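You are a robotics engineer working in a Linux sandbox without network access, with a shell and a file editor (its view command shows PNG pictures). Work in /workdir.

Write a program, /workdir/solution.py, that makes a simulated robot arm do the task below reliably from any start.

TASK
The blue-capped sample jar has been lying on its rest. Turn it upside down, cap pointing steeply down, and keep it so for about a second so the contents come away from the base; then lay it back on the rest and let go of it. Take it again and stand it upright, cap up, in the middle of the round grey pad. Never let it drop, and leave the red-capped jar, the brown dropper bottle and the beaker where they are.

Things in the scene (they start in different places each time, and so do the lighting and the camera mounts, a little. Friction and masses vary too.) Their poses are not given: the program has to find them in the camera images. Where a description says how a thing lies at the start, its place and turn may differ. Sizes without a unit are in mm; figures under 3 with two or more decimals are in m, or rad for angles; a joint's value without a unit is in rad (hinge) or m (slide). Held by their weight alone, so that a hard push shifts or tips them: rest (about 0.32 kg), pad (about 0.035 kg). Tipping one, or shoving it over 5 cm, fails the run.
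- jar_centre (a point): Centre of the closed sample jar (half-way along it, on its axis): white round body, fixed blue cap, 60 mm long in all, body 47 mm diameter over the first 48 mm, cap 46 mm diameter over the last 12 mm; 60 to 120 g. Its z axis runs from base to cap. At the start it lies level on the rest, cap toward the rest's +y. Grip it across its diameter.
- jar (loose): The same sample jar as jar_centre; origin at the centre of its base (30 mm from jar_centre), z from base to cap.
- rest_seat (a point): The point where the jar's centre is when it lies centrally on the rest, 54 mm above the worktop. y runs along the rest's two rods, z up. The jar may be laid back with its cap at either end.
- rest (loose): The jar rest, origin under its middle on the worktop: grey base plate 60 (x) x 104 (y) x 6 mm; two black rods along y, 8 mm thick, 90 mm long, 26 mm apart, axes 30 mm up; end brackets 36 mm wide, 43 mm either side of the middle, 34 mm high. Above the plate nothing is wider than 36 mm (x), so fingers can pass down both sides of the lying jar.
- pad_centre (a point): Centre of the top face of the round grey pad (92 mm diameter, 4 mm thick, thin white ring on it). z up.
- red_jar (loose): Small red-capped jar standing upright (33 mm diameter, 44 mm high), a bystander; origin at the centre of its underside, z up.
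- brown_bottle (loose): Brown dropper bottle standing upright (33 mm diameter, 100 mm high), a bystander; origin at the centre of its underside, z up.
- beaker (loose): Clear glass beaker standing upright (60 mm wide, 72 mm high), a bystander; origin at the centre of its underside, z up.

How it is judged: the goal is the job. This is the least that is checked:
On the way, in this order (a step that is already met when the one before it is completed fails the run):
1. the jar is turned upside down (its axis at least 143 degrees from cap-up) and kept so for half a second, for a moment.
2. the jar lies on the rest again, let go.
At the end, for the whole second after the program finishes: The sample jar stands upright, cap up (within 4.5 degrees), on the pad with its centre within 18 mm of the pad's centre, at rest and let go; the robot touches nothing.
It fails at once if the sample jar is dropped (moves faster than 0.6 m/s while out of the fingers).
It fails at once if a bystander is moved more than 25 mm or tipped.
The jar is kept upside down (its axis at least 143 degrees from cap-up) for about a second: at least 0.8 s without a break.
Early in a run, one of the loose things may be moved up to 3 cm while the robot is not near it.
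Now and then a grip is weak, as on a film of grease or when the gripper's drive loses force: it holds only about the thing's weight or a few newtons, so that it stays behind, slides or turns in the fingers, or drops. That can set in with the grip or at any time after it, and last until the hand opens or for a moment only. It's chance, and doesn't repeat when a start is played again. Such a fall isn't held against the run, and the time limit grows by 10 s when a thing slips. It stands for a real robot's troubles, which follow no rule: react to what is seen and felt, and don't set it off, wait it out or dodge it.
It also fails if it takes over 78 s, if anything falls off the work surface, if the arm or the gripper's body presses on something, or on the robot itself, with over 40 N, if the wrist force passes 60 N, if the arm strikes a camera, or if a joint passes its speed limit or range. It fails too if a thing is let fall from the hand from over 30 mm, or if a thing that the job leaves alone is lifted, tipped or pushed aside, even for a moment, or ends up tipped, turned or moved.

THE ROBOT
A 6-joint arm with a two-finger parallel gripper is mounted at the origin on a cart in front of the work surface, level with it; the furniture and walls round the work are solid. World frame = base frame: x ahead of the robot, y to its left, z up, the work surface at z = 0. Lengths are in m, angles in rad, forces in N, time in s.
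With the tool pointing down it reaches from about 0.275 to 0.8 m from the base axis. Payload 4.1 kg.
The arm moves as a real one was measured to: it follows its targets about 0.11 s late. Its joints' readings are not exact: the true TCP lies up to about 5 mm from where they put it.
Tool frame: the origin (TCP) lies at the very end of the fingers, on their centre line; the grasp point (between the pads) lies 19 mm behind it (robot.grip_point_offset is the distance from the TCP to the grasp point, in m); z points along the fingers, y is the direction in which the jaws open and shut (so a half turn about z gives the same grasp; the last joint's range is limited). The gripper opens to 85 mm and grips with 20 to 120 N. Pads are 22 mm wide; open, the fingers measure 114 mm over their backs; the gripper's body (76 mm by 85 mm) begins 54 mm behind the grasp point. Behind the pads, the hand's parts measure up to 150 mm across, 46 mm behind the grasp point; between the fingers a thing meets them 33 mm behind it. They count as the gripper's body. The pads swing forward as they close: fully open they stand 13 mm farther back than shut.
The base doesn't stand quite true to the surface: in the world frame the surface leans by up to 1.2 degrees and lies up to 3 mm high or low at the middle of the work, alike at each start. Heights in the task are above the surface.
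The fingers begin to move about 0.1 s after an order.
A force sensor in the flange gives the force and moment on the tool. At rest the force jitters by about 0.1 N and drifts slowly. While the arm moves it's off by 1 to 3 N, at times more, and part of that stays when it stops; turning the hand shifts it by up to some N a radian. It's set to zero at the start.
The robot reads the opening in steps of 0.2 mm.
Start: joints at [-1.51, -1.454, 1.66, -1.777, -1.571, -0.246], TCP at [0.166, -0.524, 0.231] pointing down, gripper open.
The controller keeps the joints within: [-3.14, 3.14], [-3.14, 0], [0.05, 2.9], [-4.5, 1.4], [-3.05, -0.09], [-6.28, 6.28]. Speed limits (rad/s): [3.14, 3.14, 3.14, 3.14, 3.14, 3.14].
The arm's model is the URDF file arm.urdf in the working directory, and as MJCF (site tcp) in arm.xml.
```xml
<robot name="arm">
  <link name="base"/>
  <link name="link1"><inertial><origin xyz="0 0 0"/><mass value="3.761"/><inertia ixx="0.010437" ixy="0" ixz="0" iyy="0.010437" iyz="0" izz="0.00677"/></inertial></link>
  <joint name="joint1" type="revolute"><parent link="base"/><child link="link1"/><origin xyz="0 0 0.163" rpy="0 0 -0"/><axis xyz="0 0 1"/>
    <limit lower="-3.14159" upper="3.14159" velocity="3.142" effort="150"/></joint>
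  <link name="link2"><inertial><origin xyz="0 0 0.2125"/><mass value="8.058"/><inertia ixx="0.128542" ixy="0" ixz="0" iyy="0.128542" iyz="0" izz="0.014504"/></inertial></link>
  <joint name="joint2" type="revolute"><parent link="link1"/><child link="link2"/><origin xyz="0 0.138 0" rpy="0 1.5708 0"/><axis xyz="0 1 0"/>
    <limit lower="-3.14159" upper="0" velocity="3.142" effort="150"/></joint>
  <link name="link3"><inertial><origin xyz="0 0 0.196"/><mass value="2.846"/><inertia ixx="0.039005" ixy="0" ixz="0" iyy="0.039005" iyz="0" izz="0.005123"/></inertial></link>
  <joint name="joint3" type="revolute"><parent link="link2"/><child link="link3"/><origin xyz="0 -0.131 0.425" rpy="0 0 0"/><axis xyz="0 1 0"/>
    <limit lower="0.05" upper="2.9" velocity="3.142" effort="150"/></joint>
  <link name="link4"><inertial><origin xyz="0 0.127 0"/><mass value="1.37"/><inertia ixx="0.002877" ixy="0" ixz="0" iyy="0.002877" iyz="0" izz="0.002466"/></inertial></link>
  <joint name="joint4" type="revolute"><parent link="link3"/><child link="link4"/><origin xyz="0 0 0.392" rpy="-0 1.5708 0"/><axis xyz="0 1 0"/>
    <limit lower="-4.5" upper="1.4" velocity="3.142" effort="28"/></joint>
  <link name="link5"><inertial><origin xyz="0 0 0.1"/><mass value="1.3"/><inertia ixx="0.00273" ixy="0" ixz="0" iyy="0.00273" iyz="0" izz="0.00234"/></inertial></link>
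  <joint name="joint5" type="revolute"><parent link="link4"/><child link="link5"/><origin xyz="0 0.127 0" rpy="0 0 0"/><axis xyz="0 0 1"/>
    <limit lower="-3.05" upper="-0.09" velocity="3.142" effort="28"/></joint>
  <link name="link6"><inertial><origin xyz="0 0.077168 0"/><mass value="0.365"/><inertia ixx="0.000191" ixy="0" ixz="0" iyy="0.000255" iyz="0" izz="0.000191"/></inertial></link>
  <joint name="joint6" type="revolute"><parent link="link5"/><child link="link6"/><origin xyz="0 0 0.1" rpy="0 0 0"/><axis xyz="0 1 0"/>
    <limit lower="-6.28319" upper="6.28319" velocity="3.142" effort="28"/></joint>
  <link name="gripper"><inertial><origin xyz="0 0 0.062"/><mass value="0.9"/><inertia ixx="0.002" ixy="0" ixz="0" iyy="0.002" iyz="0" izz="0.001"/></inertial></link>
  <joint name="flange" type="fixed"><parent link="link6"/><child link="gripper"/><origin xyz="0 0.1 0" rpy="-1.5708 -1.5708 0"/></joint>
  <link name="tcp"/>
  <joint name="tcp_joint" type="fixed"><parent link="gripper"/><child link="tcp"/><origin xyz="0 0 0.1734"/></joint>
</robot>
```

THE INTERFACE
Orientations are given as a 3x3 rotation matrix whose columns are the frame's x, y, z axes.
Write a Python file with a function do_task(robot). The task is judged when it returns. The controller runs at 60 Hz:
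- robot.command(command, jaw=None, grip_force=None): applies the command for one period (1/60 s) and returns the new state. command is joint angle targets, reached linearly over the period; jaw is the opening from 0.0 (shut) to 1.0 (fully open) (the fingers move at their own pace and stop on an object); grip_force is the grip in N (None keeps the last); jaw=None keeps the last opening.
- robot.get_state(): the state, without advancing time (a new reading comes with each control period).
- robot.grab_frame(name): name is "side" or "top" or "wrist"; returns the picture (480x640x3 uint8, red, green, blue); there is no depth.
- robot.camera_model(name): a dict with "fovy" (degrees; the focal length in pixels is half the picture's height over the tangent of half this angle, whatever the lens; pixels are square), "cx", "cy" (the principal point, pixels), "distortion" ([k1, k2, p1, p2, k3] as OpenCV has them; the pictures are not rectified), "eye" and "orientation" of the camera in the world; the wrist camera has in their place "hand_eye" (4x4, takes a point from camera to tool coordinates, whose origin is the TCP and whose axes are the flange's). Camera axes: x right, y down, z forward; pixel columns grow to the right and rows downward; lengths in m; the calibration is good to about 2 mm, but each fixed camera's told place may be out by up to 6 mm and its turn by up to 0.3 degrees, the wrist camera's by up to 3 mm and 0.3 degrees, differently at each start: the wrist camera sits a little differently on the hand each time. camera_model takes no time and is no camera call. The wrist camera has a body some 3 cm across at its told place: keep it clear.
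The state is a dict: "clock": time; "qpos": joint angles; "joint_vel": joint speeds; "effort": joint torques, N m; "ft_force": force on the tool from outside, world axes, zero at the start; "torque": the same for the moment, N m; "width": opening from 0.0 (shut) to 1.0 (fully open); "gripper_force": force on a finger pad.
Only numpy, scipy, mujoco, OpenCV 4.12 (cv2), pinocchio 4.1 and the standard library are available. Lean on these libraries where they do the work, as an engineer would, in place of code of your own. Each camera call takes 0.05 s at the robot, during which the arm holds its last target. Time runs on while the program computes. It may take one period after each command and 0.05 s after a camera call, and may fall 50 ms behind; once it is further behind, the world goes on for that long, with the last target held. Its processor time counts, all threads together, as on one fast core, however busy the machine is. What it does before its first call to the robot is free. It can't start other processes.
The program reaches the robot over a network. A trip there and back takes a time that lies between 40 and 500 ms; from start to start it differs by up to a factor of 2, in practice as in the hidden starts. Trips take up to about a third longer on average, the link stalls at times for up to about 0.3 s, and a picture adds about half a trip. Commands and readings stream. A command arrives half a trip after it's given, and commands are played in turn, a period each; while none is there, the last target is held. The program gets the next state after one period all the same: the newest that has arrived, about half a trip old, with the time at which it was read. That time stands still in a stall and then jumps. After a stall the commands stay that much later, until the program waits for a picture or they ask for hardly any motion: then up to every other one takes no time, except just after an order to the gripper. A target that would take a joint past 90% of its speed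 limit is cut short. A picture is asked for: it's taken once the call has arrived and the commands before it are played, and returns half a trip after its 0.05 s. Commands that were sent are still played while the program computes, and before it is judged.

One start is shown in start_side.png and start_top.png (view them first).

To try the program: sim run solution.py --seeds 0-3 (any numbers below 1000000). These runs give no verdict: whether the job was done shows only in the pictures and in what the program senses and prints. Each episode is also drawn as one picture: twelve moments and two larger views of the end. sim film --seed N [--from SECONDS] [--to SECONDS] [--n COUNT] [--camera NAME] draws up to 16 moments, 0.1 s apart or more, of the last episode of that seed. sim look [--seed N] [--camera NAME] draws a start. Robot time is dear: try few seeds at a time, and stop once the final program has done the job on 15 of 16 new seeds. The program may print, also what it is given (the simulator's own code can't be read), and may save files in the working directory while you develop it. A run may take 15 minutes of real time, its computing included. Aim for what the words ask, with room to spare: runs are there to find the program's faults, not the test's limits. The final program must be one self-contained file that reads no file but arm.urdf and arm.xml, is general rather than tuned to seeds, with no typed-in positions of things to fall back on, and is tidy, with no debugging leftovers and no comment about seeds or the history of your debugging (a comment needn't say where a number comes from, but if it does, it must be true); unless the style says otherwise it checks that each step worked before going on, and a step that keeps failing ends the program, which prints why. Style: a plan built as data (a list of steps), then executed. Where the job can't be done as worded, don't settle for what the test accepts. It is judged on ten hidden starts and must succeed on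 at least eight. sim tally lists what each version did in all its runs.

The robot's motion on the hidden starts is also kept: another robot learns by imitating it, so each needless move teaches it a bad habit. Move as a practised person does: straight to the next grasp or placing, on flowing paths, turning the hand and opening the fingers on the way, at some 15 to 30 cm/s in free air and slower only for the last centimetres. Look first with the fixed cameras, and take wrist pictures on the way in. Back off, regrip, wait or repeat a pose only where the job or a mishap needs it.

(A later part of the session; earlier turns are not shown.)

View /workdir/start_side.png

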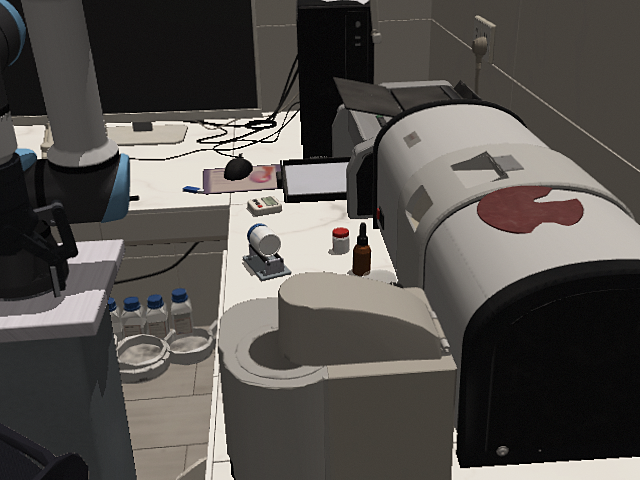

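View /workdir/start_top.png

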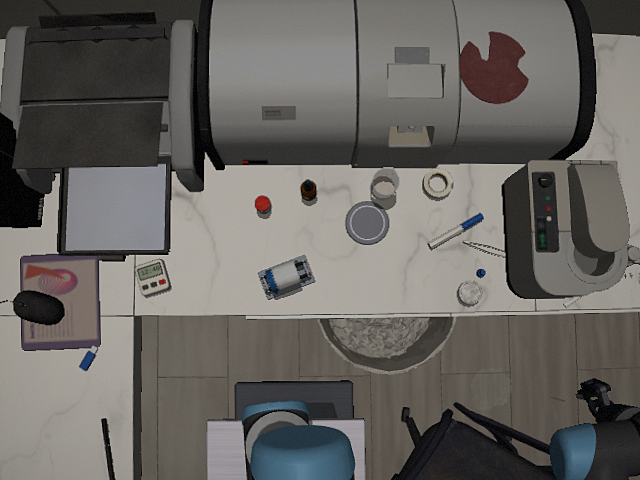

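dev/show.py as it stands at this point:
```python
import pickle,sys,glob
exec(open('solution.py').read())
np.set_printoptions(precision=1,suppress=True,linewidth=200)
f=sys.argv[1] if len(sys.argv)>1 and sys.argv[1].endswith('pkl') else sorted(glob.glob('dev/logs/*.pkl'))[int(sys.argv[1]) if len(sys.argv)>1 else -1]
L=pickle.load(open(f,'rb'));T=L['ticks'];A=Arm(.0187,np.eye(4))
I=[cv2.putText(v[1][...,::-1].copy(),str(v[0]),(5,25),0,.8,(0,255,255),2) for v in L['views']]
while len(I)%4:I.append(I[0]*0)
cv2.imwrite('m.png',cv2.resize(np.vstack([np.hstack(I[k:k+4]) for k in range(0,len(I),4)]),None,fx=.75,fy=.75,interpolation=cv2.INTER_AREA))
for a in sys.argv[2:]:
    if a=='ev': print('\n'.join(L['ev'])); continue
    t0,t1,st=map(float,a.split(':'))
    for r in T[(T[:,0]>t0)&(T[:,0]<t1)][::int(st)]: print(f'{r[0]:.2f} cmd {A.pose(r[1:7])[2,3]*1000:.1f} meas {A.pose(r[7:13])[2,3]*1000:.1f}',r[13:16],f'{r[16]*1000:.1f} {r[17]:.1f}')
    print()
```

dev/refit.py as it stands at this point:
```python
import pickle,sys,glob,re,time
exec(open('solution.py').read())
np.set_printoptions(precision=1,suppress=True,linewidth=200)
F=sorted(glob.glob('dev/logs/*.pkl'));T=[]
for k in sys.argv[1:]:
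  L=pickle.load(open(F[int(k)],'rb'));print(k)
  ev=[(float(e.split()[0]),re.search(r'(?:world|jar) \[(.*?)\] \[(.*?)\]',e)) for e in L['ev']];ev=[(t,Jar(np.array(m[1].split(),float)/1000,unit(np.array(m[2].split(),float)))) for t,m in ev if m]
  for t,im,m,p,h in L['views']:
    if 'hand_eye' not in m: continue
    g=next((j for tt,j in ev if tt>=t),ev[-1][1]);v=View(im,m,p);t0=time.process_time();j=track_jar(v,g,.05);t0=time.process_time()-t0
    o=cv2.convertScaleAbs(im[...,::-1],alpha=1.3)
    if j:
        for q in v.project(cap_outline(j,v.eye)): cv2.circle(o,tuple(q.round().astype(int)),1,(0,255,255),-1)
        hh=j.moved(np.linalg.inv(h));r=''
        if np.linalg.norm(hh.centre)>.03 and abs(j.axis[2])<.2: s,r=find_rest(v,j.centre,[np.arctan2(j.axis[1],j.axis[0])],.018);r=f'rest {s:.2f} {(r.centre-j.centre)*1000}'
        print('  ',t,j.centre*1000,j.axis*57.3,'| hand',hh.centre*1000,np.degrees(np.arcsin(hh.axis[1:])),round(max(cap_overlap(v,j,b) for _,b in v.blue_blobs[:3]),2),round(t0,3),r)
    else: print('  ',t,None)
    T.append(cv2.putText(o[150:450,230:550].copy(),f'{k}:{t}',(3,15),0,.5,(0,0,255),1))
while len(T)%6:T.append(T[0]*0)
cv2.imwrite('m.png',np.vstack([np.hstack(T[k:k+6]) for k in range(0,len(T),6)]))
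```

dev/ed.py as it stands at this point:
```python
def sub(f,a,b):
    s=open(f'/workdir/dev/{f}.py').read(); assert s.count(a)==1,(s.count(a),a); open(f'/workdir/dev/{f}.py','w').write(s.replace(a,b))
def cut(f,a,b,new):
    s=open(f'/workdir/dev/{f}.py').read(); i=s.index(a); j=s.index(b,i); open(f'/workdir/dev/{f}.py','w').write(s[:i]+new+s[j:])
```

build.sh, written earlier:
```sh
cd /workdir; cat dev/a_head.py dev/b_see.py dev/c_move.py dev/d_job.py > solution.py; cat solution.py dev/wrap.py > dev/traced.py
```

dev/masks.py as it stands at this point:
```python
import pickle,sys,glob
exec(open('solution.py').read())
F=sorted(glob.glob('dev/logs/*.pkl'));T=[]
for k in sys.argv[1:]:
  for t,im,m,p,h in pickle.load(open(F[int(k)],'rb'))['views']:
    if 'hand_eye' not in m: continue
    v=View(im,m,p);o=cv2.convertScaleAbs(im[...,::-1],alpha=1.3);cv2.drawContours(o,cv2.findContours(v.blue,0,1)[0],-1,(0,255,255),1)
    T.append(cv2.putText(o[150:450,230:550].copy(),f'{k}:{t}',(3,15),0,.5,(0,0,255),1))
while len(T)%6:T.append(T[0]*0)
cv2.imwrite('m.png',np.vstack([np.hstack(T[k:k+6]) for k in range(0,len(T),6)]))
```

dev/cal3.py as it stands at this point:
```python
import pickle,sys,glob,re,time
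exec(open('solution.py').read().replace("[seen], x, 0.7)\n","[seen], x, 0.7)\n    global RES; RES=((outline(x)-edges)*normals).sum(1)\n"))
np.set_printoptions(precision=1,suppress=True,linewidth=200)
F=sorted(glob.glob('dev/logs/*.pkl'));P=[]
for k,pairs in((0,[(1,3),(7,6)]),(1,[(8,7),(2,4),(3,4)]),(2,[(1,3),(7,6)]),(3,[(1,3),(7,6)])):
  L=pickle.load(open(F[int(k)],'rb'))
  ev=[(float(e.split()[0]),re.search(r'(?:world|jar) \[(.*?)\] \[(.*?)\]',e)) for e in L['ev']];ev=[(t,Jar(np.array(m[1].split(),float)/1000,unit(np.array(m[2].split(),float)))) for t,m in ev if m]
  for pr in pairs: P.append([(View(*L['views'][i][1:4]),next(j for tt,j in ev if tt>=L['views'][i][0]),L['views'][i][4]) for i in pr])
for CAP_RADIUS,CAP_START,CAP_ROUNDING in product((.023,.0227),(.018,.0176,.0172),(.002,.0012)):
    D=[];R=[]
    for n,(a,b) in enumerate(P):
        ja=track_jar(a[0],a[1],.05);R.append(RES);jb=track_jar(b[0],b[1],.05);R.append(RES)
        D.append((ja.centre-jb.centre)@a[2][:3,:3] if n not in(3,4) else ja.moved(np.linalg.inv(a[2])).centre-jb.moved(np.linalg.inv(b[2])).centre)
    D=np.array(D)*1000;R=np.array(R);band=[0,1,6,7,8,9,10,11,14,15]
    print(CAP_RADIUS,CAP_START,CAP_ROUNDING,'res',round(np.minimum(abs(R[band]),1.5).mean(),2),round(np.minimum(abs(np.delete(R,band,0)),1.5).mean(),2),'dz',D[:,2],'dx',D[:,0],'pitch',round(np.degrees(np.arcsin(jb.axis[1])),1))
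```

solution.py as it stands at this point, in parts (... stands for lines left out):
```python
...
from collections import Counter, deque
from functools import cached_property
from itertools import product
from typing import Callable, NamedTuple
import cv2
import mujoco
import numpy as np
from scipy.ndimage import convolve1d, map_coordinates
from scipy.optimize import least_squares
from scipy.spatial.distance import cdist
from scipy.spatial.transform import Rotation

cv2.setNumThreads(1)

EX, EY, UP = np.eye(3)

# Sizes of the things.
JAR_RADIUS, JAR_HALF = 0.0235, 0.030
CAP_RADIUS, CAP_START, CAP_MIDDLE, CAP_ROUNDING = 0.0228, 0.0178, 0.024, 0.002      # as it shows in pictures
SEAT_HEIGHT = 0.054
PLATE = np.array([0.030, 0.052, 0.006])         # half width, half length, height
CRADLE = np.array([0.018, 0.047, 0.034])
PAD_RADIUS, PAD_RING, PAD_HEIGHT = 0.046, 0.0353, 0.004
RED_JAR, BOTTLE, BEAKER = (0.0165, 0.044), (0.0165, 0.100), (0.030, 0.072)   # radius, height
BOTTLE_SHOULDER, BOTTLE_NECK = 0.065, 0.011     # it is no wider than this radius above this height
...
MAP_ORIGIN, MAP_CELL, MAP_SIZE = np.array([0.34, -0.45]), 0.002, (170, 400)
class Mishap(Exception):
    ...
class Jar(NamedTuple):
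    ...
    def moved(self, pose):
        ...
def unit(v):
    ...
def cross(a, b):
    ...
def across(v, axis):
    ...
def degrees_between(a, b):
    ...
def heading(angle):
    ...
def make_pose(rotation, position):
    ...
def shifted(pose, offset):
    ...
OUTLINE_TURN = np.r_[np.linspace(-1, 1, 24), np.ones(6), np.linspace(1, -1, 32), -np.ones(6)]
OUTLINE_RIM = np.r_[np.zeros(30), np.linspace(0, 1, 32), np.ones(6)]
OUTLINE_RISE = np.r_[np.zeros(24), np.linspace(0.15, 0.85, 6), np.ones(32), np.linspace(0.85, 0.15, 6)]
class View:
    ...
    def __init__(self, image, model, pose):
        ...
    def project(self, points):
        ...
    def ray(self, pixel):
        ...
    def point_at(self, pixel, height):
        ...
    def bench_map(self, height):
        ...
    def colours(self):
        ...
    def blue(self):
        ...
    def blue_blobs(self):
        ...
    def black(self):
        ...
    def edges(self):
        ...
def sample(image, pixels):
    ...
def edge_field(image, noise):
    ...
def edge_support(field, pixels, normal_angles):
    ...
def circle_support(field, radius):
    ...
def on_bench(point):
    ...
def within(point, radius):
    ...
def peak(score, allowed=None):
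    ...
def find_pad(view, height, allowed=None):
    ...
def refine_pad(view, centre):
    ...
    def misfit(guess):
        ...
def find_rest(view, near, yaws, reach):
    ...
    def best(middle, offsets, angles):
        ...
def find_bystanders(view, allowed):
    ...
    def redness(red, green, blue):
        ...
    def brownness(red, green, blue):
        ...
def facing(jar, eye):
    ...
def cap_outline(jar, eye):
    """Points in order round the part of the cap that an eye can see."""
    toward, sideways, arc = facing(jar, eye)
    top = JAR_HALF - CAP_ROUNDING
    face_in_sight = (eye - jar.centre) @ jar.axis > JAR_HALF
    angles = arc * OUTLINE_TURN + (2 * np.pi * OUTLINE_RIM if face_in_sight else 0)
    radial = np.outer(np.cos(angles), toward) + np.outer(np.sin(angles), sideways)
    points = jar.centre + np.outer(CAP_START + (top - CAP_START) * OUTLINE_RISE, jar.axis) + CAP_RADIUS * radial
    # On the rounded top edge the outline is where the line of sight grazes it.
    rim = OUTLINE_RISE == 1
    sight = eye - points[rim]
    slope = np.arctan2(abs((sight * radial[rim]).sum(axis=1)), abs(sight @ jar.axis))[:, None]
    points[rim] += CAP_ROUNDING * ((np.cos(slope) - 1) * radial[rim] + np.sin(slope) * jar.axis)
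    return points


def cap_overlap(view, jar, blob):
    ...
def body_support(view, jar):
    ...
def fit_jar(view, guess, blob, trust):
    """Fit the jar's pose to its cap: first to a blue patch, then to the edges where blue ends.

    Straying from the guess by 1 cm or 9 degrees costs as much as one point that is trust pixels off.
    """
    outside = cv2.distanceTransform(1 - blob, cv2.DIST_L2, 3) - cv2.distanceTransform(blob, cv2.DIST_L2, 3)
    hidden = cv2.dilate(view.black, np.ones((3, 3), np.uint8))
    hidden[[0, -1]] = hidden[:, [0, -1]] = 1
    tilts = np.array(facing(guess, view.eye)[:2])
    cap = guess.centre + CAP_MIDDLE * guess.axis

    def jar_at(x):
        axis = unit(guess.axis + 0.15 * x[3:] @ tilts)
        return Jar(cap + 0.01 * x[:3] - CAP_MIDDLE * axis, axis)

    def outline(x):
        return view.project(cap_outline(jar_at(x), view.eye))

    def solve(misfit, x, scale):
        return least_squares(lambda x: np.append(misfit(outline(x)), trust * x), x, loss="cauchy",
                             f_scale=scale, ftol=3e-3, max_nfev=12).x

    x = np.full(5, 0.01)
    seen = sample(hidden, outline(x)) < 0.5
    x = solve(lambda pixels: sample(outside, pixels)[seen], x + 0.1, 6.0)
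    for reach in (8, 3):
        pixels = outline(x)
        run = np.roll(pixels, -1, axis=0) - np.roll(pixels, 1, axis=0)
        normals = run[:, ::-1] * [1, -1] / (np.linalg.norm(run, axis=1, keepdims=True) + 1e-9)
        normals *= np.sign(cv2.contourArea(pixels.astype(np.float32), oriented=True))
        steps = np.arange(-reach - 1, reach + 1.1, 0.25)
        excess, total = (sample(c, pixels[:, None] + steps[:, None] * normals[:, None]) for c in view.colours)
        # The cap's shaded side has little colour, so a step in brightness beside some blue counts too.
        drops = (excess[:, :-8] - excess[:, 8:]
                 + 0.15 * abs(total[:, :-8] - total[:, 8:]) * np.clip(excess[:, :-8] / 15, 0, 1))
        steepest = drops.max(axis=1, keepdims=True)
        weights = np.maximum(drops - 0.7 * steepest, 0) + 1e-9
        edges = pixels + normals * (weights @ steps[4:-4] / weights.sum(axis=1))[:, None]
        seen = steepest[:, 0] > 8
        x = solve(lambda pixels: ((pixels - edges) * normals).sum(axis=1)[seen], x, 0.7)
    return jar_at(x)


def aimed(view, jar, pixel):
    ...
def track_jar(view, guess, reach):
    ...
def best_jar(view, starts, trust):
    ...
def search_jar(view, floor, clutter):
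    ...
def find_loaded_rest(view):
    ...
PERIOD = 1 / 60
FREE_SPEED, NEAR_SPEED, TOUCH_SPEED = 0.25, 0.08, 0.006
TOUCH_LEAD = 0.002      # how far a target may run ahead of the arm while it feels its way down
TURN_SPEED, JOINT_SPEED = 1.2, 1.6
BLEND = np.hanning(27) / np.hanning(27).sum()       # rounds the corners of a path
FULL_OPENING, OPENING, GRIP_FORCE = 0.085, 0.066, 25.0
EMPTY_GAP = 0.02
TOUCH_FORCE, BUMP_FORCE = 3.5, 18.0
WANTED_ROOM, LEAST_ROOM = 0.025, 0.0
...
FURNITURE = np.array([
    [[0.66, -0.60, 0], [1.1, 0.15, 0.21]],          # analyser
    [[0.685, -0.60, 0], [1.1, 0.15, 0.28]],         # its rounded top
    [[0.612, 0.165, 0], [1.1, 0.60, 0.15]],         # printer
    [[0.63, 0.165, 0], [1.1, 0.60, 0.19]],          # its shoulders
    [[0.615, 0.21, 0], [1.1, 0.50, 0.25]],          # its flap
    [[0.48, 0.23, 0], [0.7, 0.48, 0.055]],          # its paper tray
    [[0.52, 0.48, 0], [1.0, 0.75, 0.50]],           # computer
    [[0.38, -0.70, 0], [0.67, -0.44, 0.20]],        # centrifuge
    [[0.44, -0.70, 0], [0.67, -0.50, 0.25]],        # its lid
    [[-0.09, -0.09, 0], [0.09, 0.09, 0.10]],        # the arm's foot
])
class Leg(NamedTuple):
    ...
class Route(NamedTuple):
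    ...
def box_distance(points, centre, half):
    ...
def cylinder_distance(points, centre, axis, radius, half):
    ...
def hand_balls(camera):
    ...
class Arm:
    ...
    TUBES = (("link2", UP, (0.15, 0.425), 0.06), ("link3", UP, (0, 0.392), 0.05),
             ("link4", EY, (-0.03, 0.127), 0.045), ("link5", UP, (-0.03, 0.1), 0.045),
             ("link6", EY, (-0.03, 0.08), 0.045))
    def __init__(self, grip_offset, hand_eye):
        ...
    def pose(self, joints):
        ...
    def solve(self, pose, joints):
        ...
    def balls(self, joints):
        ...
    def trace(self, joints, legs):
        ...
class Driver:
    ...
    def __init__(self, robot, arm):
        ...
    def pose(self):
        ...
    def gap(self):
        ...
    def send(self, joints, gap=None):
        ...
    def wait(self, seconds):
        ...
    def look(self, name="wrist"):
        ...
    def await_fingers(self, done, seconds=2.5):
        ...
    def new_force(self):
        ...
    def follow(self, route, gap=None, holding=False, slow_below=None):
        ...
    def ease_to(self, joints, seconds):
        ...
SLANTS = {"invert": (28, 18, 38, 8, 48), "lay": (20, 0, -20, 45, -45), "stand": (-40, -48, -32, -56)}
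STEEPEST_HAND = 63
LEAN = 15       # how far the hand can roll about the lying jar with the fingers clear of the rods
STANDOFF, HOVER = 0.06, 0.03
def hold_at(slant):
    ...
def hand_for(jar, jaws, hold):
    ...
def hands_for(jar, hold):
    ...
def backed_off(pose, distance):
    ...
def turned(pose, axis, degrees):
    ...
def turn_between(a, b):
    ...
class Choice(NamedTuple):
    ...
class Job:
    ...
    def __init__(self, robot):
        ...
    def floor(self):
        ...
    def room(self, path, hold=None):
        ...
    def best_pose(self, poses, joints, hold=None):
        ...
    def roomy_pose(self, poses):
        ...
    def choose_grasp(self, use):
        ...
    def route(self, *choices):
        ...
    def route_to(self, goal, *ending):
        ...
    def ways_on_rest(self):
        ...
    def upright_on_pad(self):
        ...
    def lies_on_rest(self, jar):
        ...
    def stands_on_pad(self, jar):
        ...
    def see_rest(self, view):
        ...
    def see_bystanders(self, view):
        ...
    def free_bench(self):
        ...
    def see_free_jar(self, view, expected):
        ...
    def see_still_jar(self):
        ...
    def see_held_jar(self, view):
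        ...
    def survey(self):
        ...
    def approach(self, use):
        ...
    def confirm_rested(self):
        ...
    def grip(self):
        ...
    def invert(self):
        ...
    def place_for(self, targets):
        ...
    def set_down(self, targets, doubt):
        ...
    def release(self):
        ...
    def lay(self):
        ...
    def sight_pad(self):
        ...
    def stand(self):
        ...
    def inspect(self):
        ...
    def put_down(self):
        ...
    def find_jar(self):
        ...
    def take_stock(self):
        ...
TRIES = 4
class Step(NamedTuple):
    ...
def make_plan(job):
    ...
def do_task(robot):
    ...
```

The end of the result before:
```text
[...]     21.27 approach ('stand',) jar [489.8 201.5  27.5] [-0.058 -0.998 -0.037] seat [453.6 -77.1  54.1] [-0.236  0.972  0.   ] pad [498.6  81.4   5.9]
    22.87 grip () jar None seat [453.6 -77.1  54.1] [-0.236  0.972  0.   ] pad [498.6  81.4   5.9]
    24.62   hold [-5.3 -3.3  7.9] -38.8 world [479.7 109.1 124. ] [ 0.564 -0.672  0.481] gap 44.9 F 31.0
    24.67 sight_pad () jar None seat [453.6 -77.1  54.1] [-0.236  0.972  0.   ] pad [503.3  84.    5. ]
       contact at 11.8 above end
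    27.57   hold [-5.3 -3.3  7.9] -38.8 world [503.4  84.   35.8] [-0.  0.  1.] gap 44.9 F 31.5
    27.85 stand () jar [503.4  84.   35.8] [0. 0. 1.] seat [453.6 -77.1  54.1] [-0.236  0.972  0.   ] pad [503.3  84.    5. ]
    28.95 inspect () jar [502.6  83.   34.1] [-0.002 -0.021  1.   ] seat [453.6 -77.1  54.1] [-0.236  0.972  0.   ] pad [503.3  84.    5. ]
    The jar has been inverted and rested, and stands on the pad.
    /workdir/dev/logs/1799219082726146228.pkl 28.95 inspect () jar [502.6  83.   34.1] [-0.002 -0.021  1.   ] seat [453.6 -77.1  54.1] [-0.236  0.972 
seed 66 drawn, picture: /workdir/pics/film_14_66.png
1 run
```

```bash
cd /workdir; python dev/show.py -2; cp m.png m2.png; python dev/refit.py -3 -1 | cut -c1-120;  python dev/show.py -3 19:23:6 | cut -c1-80; cp m.png m3.png; python dev/refit.py -3 -1 >/dev/null
```

View /workdir/m.png

View /workdir/m2.png

View /workdir/pics/film_13_62.png

```text
-3
   3.45 [ 521.4 -125.    53.4] [-11.6  56.1  -0.6] | hand [ 9.9 -7.2 90. ] [-0.2 28.6] 0.94 0.082 rest 0.75 [2. 1. 0.]
   7.22 [ 522.  -129.    52.8] [-11.9  56.   -0.6] | hand [14.5 -0.1 50.6] [ -0.2 -17.3] 0.97 0.066 rest 0.57 [1. 3. 0.]
   8.6 [ 521.6 -126.    53.9] [-12.1  56.   -0.4] | hand [ 8.6  0.3 87.3] [-0.2 27.9] 0.95 0.059 rest 0.78 [2. 1. 0.]
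   12.72 [ 518.1 -123.   116.2] [ -2.    8.  -56.7] | hand [ 5.4 -2.9  3. ] [-0.2 29.8] 0.91 0.07 
   15.01 [ 522.1 -123.7   56.5] [-12.1  56.    0.6] | hand [ 5.  -2.1  6.3] [ 0.1 29.6] 0.96 0.059 
   17.23 [ 520.2 -129.    53.8] [-11.4  56.1  -2. ] | hand [-8.3 -3.  74.5] [  0.8 -38. ] 0.98 0.081 rest 0.66 [0. 3. 0.
   20.44 [504.4  55.8 121.1] [18.  47.4 26.6] | hand [-6.7 -1.7  9.2] [  0.7 -37.7] 0.97 0.074 
   22.98 [529.5 107.3  35.4] [ 0.3 -0.6 57.3] | hand [-7.1 -1.8 12.1] [  0.5 -40.4] 0.98 0.075 
   24.35 [529.1 107.6  34.8] [ 0.6  1.3 57.3] | hand [-22.9  -2.3  85.4] [  0.1 -38.6] 0.97 0.074 
-1
   3.49 [452.9 -74.   54.1] [-13.5  55.7  -1.2] | hand [ 5.8  3.2 87. ] [ 0.1 29.2] 0.91 0.069 rest 0.66 [ 1. -3.  0.]
   7.67 [450.8 -77.8 114.3] [ -2.4   9.2 -56.5] | hand [ 5.2 -3.   6.8] [-0.1 28.4] 0.84 0.09 
   10.34 [453.9 -74.6  58.5] [-13.7  55.6   1.2] | hand [ 6.5 -2.9  5. ] [-0.2 30.4] 0.95 0.071 
   12.58 [453.2 -78.3  54.5] [-14.2  55.4  -3.1] | hand [-6.4 -1.5 74.6] [ -0.7 -36.9] 0.97 0.082 rest 0.64 [0. 2. 0.]
   15.68 [486.8  66.4  51.2] [ 0.7 50.5 27.1] | hand [10.7 -1.2 77.1] [  0.7 -38.2] 0.97 0.078 
   17.52 [482.  202.6  32. ] [  0.5 -55.4 -14.6] | hand [103.3 -30.9 103. ] [7.8 0.2] 0.86 0.07 
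   21.0 [489.9 201.1  27.8] [ -3.2 -57.2  -2.6] | hand [-3.4 -7.8 88.8] [  4.1 -51.8] 0.83 0.074 rest 0.26 [-1. 17.  0.]
   21.27 [489.8 201.5  27.5] [ -3.3 -57.2  -2.1] | hand [-3.4 -7.7 89.2] [  4.1 -52.3] 0.83 0.077 rest 0.25 [ 0. 18.  0.
   24.62 [479.8 109.1 124.3] [ 31.5 -39.4  27.2] | hand [-5.3 -3.4  7.7] [  1.2 -38.3] 0.97 0.075 
   27.52 [503.3  82.8  35.4] [-0.1  1.8 57.3] | hand [-5.1 -2.5  8.8] [ -1.1 -40.2] 0.98 0.072 
   28.95 [502.5  83.1  34.3] [-0.  -1.3 57.3] | hand [-22.   -2.1  81.5] [  0.8 -37.7] 0.96 0.073 
19.02 cmd 65.9 meas 57.1 [ 2.7  6.6 -2.6] 45.2 19.7
19.12 cmd 76.4 meas 59.3 [ 2.9  6.7 -4.3] 45.4 13.4
19.22 cmd 85.7 meas 65.8 [ 2.8  6.2 -4.2] 45.4 13.0
19.32 cmd 92.3 meas 75.4 [ 3.1  6.  -4.3] 45.4 13.0
19.41 cmd 98.0 meas 83.6 [ 2.5  6.  -3.2] 45.4 13.0
19.52 cmd 103.7 meas 91.0 [ 3.   5.9 -3.4] 45.4 13.0
19.62 cmd 109.4 meas 97.1 [ 4.3  6.5 -1.5] 45.4 13.0
19.72 cmd 115.1 meas 102.9 [ 2.8  5.2 -1.3] 45.4 13.0
19.82 cmd 120.8 meas 108.7 [ 4.9  6.2 -2.4] 45.4 13.0
19.92 cmd 125.8 meas 114.4 [ 3.   6.5 -2.4] 45.4 13.0
20.00 cmd 128.4 meas 119.2 [ 4.   7.  -2.1] 45.4 13.0
20.11 cmd 129.0 meas 124.7 [ 3.9  7.8 -2.6] 45.4 13.0
20.22 cmd 129.0 meas 128.0 [ 5.4  7.4 -1.8] 45.4 13.0
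20.57 cmd 129.0 meas 128.9 [ 4.6  6.5 -2. ] 45.4 13.0
20.66 cmd 128.3 meas 128.9 [ 4.5  6.9 -1.6] 45.4 13.0
20.77 cmd 125.1 meas 128.9 [ 4.9  7.1 -1.5] 45.4 13.0
20.87 cmd 119.3 meas 127.8 [ 4.   7.7 -2.1] 45.4 13.0
20.97 cmd 113.1 meas 124.3 [ 4.2  7.2 -0.1] 45.4 13.0
21.05 cmd 106.9 meas 119.7 [ 3.9  7.5 -0.8] 45.4 13.0
21.16 cmd 100.7 meas 113.3 [ 4.6  8.2 -0.9] 45.4 12.5
21.24 cmd 94.5 meas 108.1 [4.5 8.2 1.3] 44.9 32.2
21.36 cmd 88.4 meas 100.8 [4.2 7.  0.2] 44.9 32.2
21.47 cmd 82.3 meas 97.4 [4.5 8.  1.7] 44.9 32.2
21.57 cmd 76.4 meas 93.3 [4.4 8.3 1.6] 44.9 32.2
21.66 cmd 69.9 meas 87.6 [4.6 8.1 2.2] 44.9 32.2
21.77 cmd 62.3 meas 81.0 [5.  6.9 2.1] 44.9 32.2
21.87 cmd 55.4 meas 75.0 [4.6 8.  2.5] 44.9 32.2
21.97 cmd 51.5 meas 68.4 [5.4 8.2 2.8] 44.9 32.3
22.07 cmd 50.1 meas 61.2 [4.9 7.1 2.6] 44.9 32.3
22.17 cmd 49.5 meas 55.1 [5.5 7.1 2.9] 44.9 32.2
22.27 cmd 49.0 meas 51.6 [5.  7.4 3.1] 44.9 32.2
22.36 cmd 48.6 meas 50.2 [4.5 7.2 3. ] 44.9 32.2
22.46 cmd 48.0 meas 49.4 [5.1 6.9 2.7] 44.9 32.2
22.57 cmd 47.4 meas 48.8 [4.5 7.2 3.1] 44.9 32.2
22.66 cmd 47.8 meas 48.5 [3.9 7.5 8.7] 44.9 32.5
22.77 cmd 48.6 meas 48.4 [ 2.2  7.6 16. ] 44.9 32.9
```

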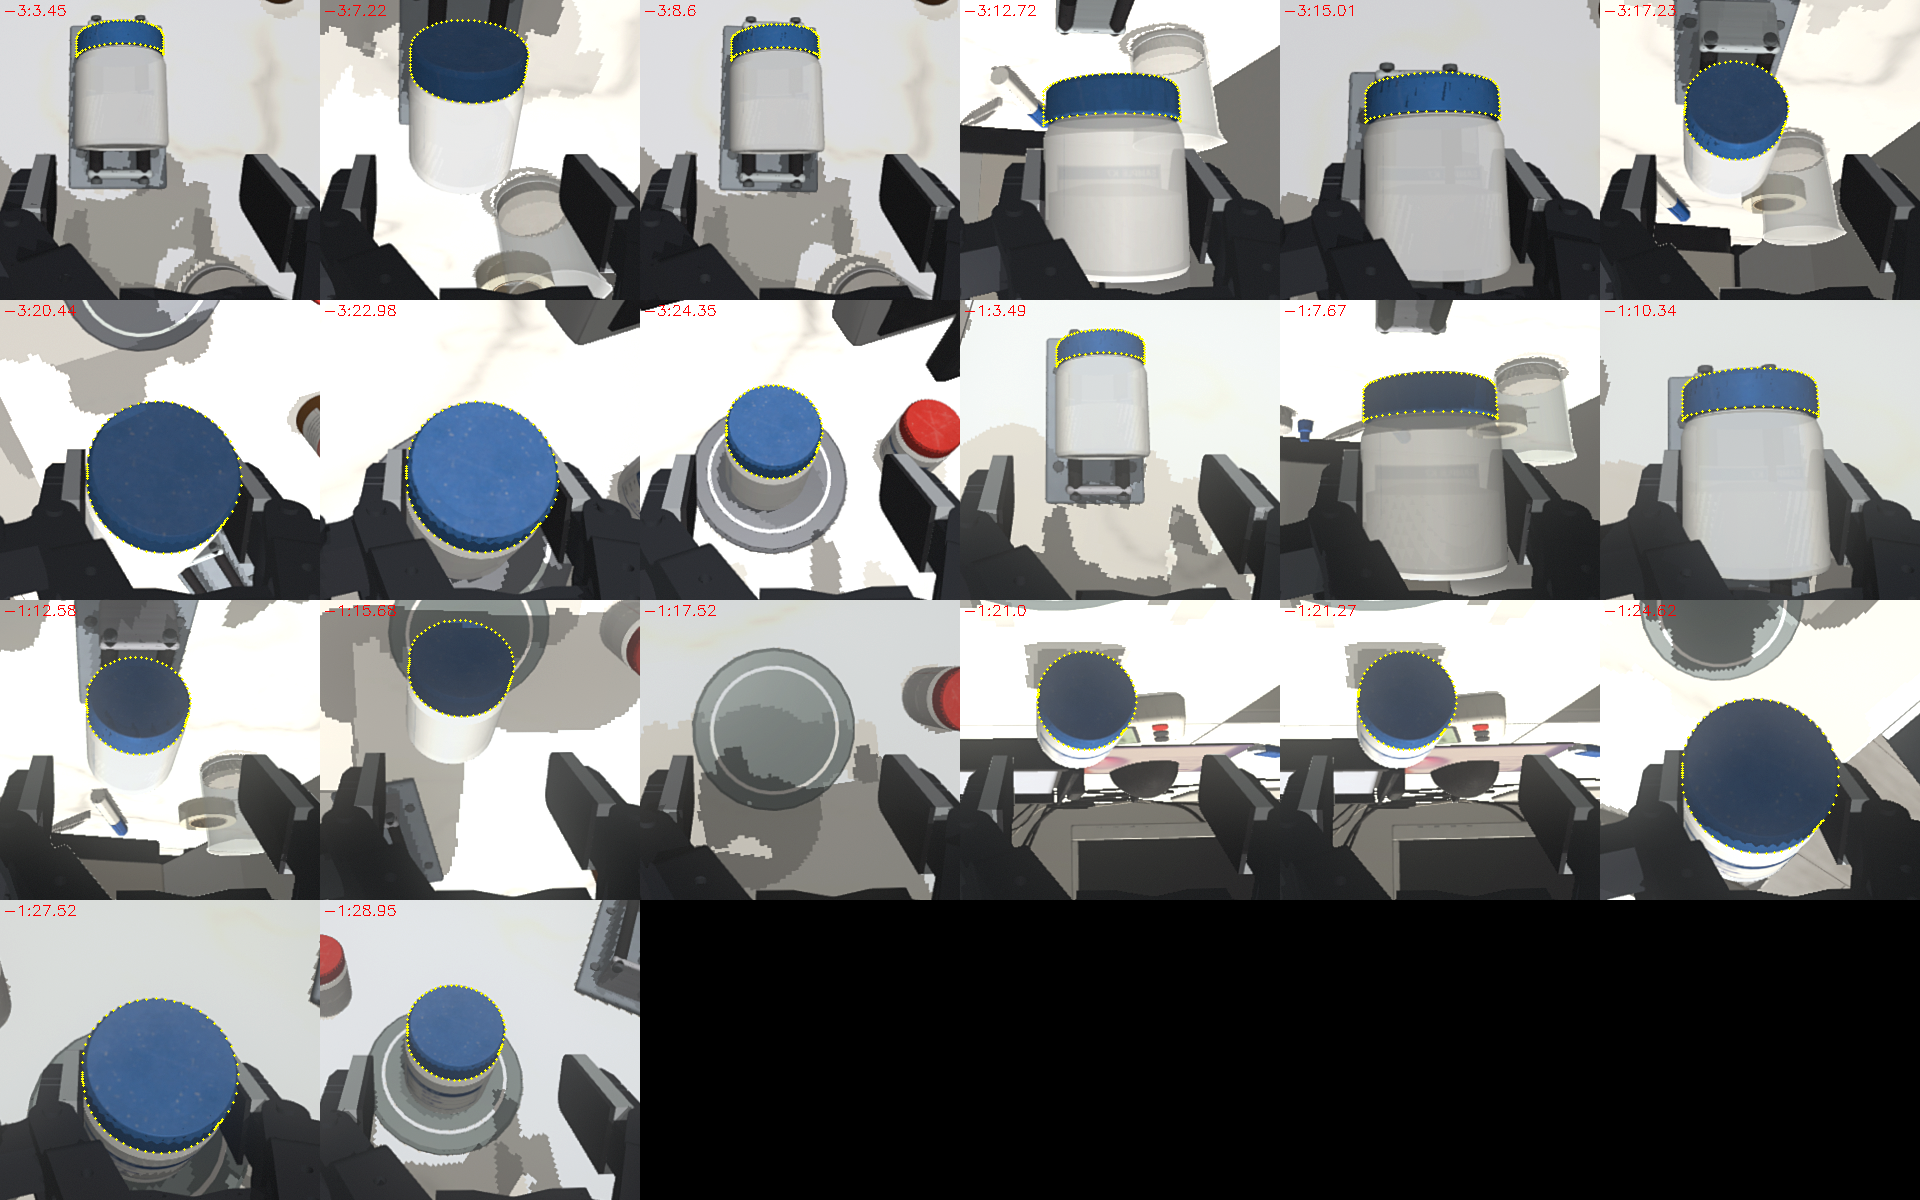

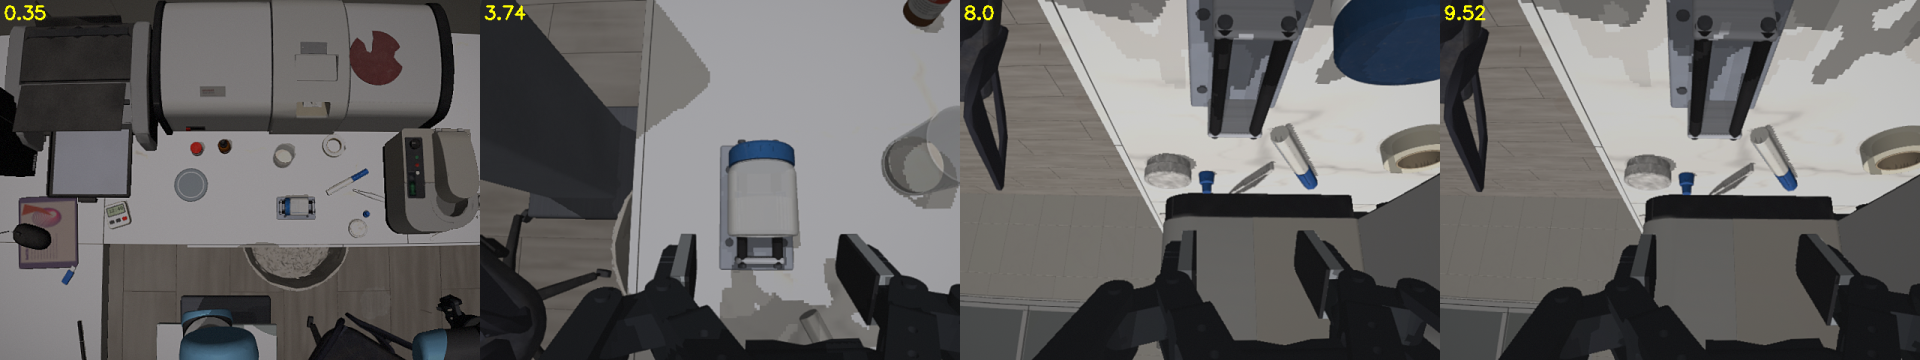

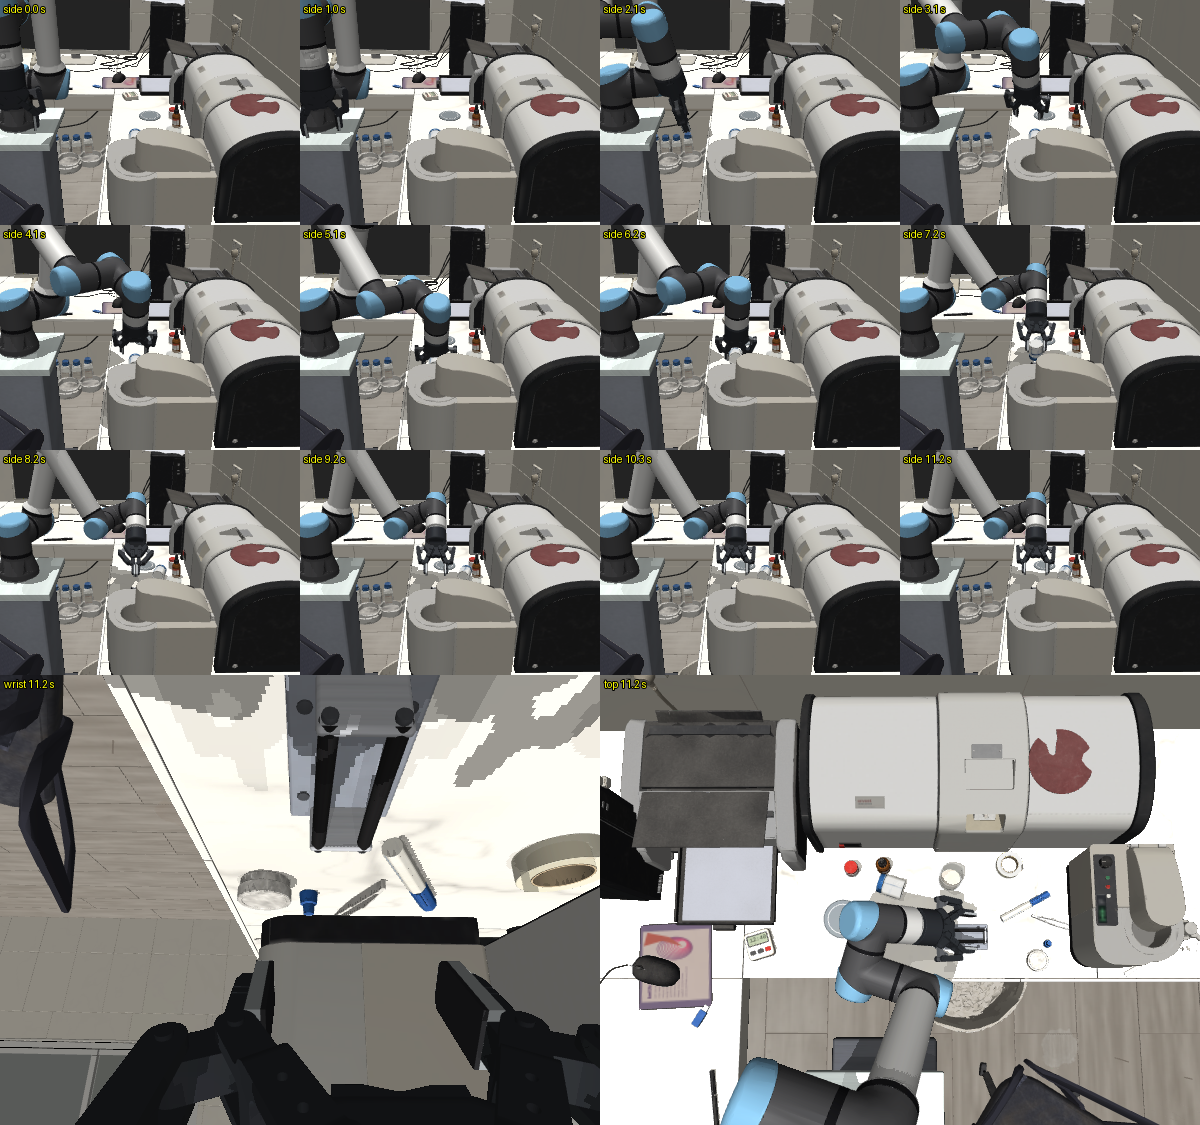

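```bash
cd /workdir/dev; cat > stab.py <<'E'
import pickle,sys,glob,re,time
exec(open('solution.py').read())
np.set_printoptions(precision=1,suppress=True,linewidth=200)
F=sorted(glob.glob('dev/logs/*.pkl'));rng=np.random.default_rng(0);out=[]
for k,f in enumerate(F):
  L=pickle.load(open(f,'rb'))
  ev=[(float(e.split()[0]),re.search(r'(?:world|jar) \[(.*?)\] \[(.*?)\]',e)) for e in L['ev']];ev=[(t,Jar(np.array(m[1].split(),float)/1000,unit(np.array(m[2].split(),float)))) for t,m in ev if m]
  row=[]
  for t,im,m,p,h in L['views']:
    if 'hand_eye' not in m: continue
    g=next((j for tt,j in ev if tt>=t),ev[-1][1]);v=View(im,m,p);hh=g.moved(np.linalg.inv(h))
    if hh.axis[2]<0: continue
    J=[track_jar(v,Jar(g.centre+rng.normal(0,.004,3),unit(g.axis+rng.normal(0,.04,3))),.05) for i in range(5)]
    if None in J: row.append('None');continue
    H=[j.moved(np.linalg.inv(h)) for j in J];z=np.array([j.centre[2] for j in H])*1000
    row.append(f'z {np.median(z):.1f}±{np.ptp(z):.1f} a {np.degrees(np.arcsin(np.median([j.axis[2] for j in H]))):.1f} w {np.median([j.centre[2] for j in J])*1000:.1f}');out.append(np.ptp(z))
  print(k,' | '.join(row))
print(np.mean(out),np.max(out))
E
cd ..; python dev/stab.py; cd dev; python - <<'E'
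from ed import *
sub('b_see','''    # On the rounded top edge''','''    if (eye - jar.centre) @ jar.axis < CAP_START:
        points[1:23] -= CAP_LIP * radial[1:23]
    # On the rounded top edge''')
sub('a_head',"CAP_RADIUS, CAP_START, CAP_MIDDLE, CAP_ROUNDING = 0.0228, 0.0178, 0.024, 0.002      # as it shows in pictures","CAP_RADIUS, CAP_START, CAP_MIDDLE = 0.0228, 0.0179, 0.024       # as the cap shows in pictures\nCAP_ROUNDING, CAP_LIP = 0.002, 0.002        # its rounded top edge, and its overhang at the neck")
sub('b_see','''    for reach in (8, 3):''','''    for reach, scale in ((8, 2.5), (3, 0.7)):''')
sub('b_see','''((pixels - edges) * normals).sum(axis=1)[seen], x, 0.7)''','''((pixels - edges) * normals).sum(axis=1)[seen], x, scale)''')
E
sh build.sh; cd ..; python dev/stab.py
```

```text
0 z 85.1±0.0 a 28.4 w 53.8 | z 2.2±0.0 a 28.5 w 112.8 | z 1.9±0.0 a 28.6 w 55.7
1 z 80.7±0.0 a 28.8 w 57.5 | z -5.5±2.0 a 28.2 w 139.8 | z -5.8±0.0 a 28.3 w 60.9 | z -5.6±0.0 a 28.7 w 59.9
2 z 80.2±0.0 a 9.7 w 58.4 | z 4.5±0.0 a 8.9 w 179.0 | z 4.2±0.0 a 8.3 w 59.5
3 z 81.5±0.0 a 28.2 w 59.3 | z 7.1±0.0 a 29.2 w 161.4 | z 7.4±0.0 a 28.4 w 60.9
4 z 91.7±0.1 a 28.0 w 49.9 | z 6.0±0.6 a 29.2 w 130.8 | z 6.1±0.0 a 29.0 w 51.8
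5 z 88.7±0.0 a 28.2 w 54.0 | z 6.4±0.0 a 28.6 w 114.6 | z 6.1±0.0 a 28.9 w 54.8
6 z 87.5±0.0 a 28.9 w 51.7 | z 6.9±0.0 a 28.1 w 112.4 | z 6.1±0.0 a 28.8 w 52.6
7 z 84.7±0.0 a 9.6 w 56.2 | z 3.9±0.0 a 8.0 w 136.9 | z 3.7±0.0 a 8.0 w 56.9
8 z 90.0±0.1 a 28.6 w 53.4 | z 87.3±0.0 a 27.8 w 53.9 | z 2.6±3.4 a 29.9 w 116.4 | z 6.3±0.0 a 29.6 w 56.5
9 z 86.6±0.0 a 29.2 w 52.6 | None
10 z 87.0±0.1 a 29.2 w 54.1 | z 6.7±1.2 a 28.6 w 114.4 | z 5.0±0.0 a 30.4 w 58.5 | z 103.4±1.4 a 0.1 w 31.6
0.28122812362765315 3.445771138373743
0 z 85.0±0.0 a 29.9 w 53.9 | z 1.8±0.0 a 29.6 w 113.1 | z 1.4±0.0 a 29.7 w 56.1
1 z 81.0±0.0 a 30.0 w 57.3 | z -6.3±0.0 a 29.8 w 140.2 | z -6.0±0.0 a 29.2 w 61.1 | z -5.7±0.0 a 29.5 w 60.0
2 z 80.0±0.0 a 9.7 w 58.6 | z 4.4±0.0 a 8.7 w 179.0 | z 4.2±0.0 a 8.2 w 59.6
3 z 80.8±0.0 a 30.1 w 59.9 | z 6.5±0.0 a 30.7 w 161.8 | z 6.4±0.0 a 30.2 w 61.7
4 z 91.4±0.1 a 29.7 w 50.2 | z 5.5±0.0 a 30.6 w 131.1 | z 5.3±0.0 a 30.7 w 52.5
5 z 87.8±0.0 a 30.2 w 54.8 | z 5.5±0.0 a 30.3 w 115.1 | z 5.6±0.0 a 30.4 w 55.3
6 z 87.6±0.0 a 30.2 w 51.6 | z 6.2±0.0 a 29.7 w 112.9 | z 6.1±0.0 a 29.6 w 52.7
7 z 84.7±0.0 a 9.4 w 56.3 | z 3.9±0.0 a 7.9 w 136.9 | z 3.6±0.0 a 7.8 w 56.9
8 z 90.0±0.0 a 30.2 w 53.3 | z 87.3±0.0 a 29.4 w 53.9 | z 6.5±0.0 a 29.1 w 114.7 | z 5.8±0.0 a 31.0 w 56.9
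9 z 86.7±0.0 a 30.7 w 52.6 | None
10 z 88.0±0.3 a 30.1 w 53.2 | z 6.5±0.0 a 29.4 w 114.5 | z 4.2±0.1 a 32.4 w 59.1 | z 104.6±3.1 a 0.1 w 30.4
0.12189818386999253 3.088632445845221
```

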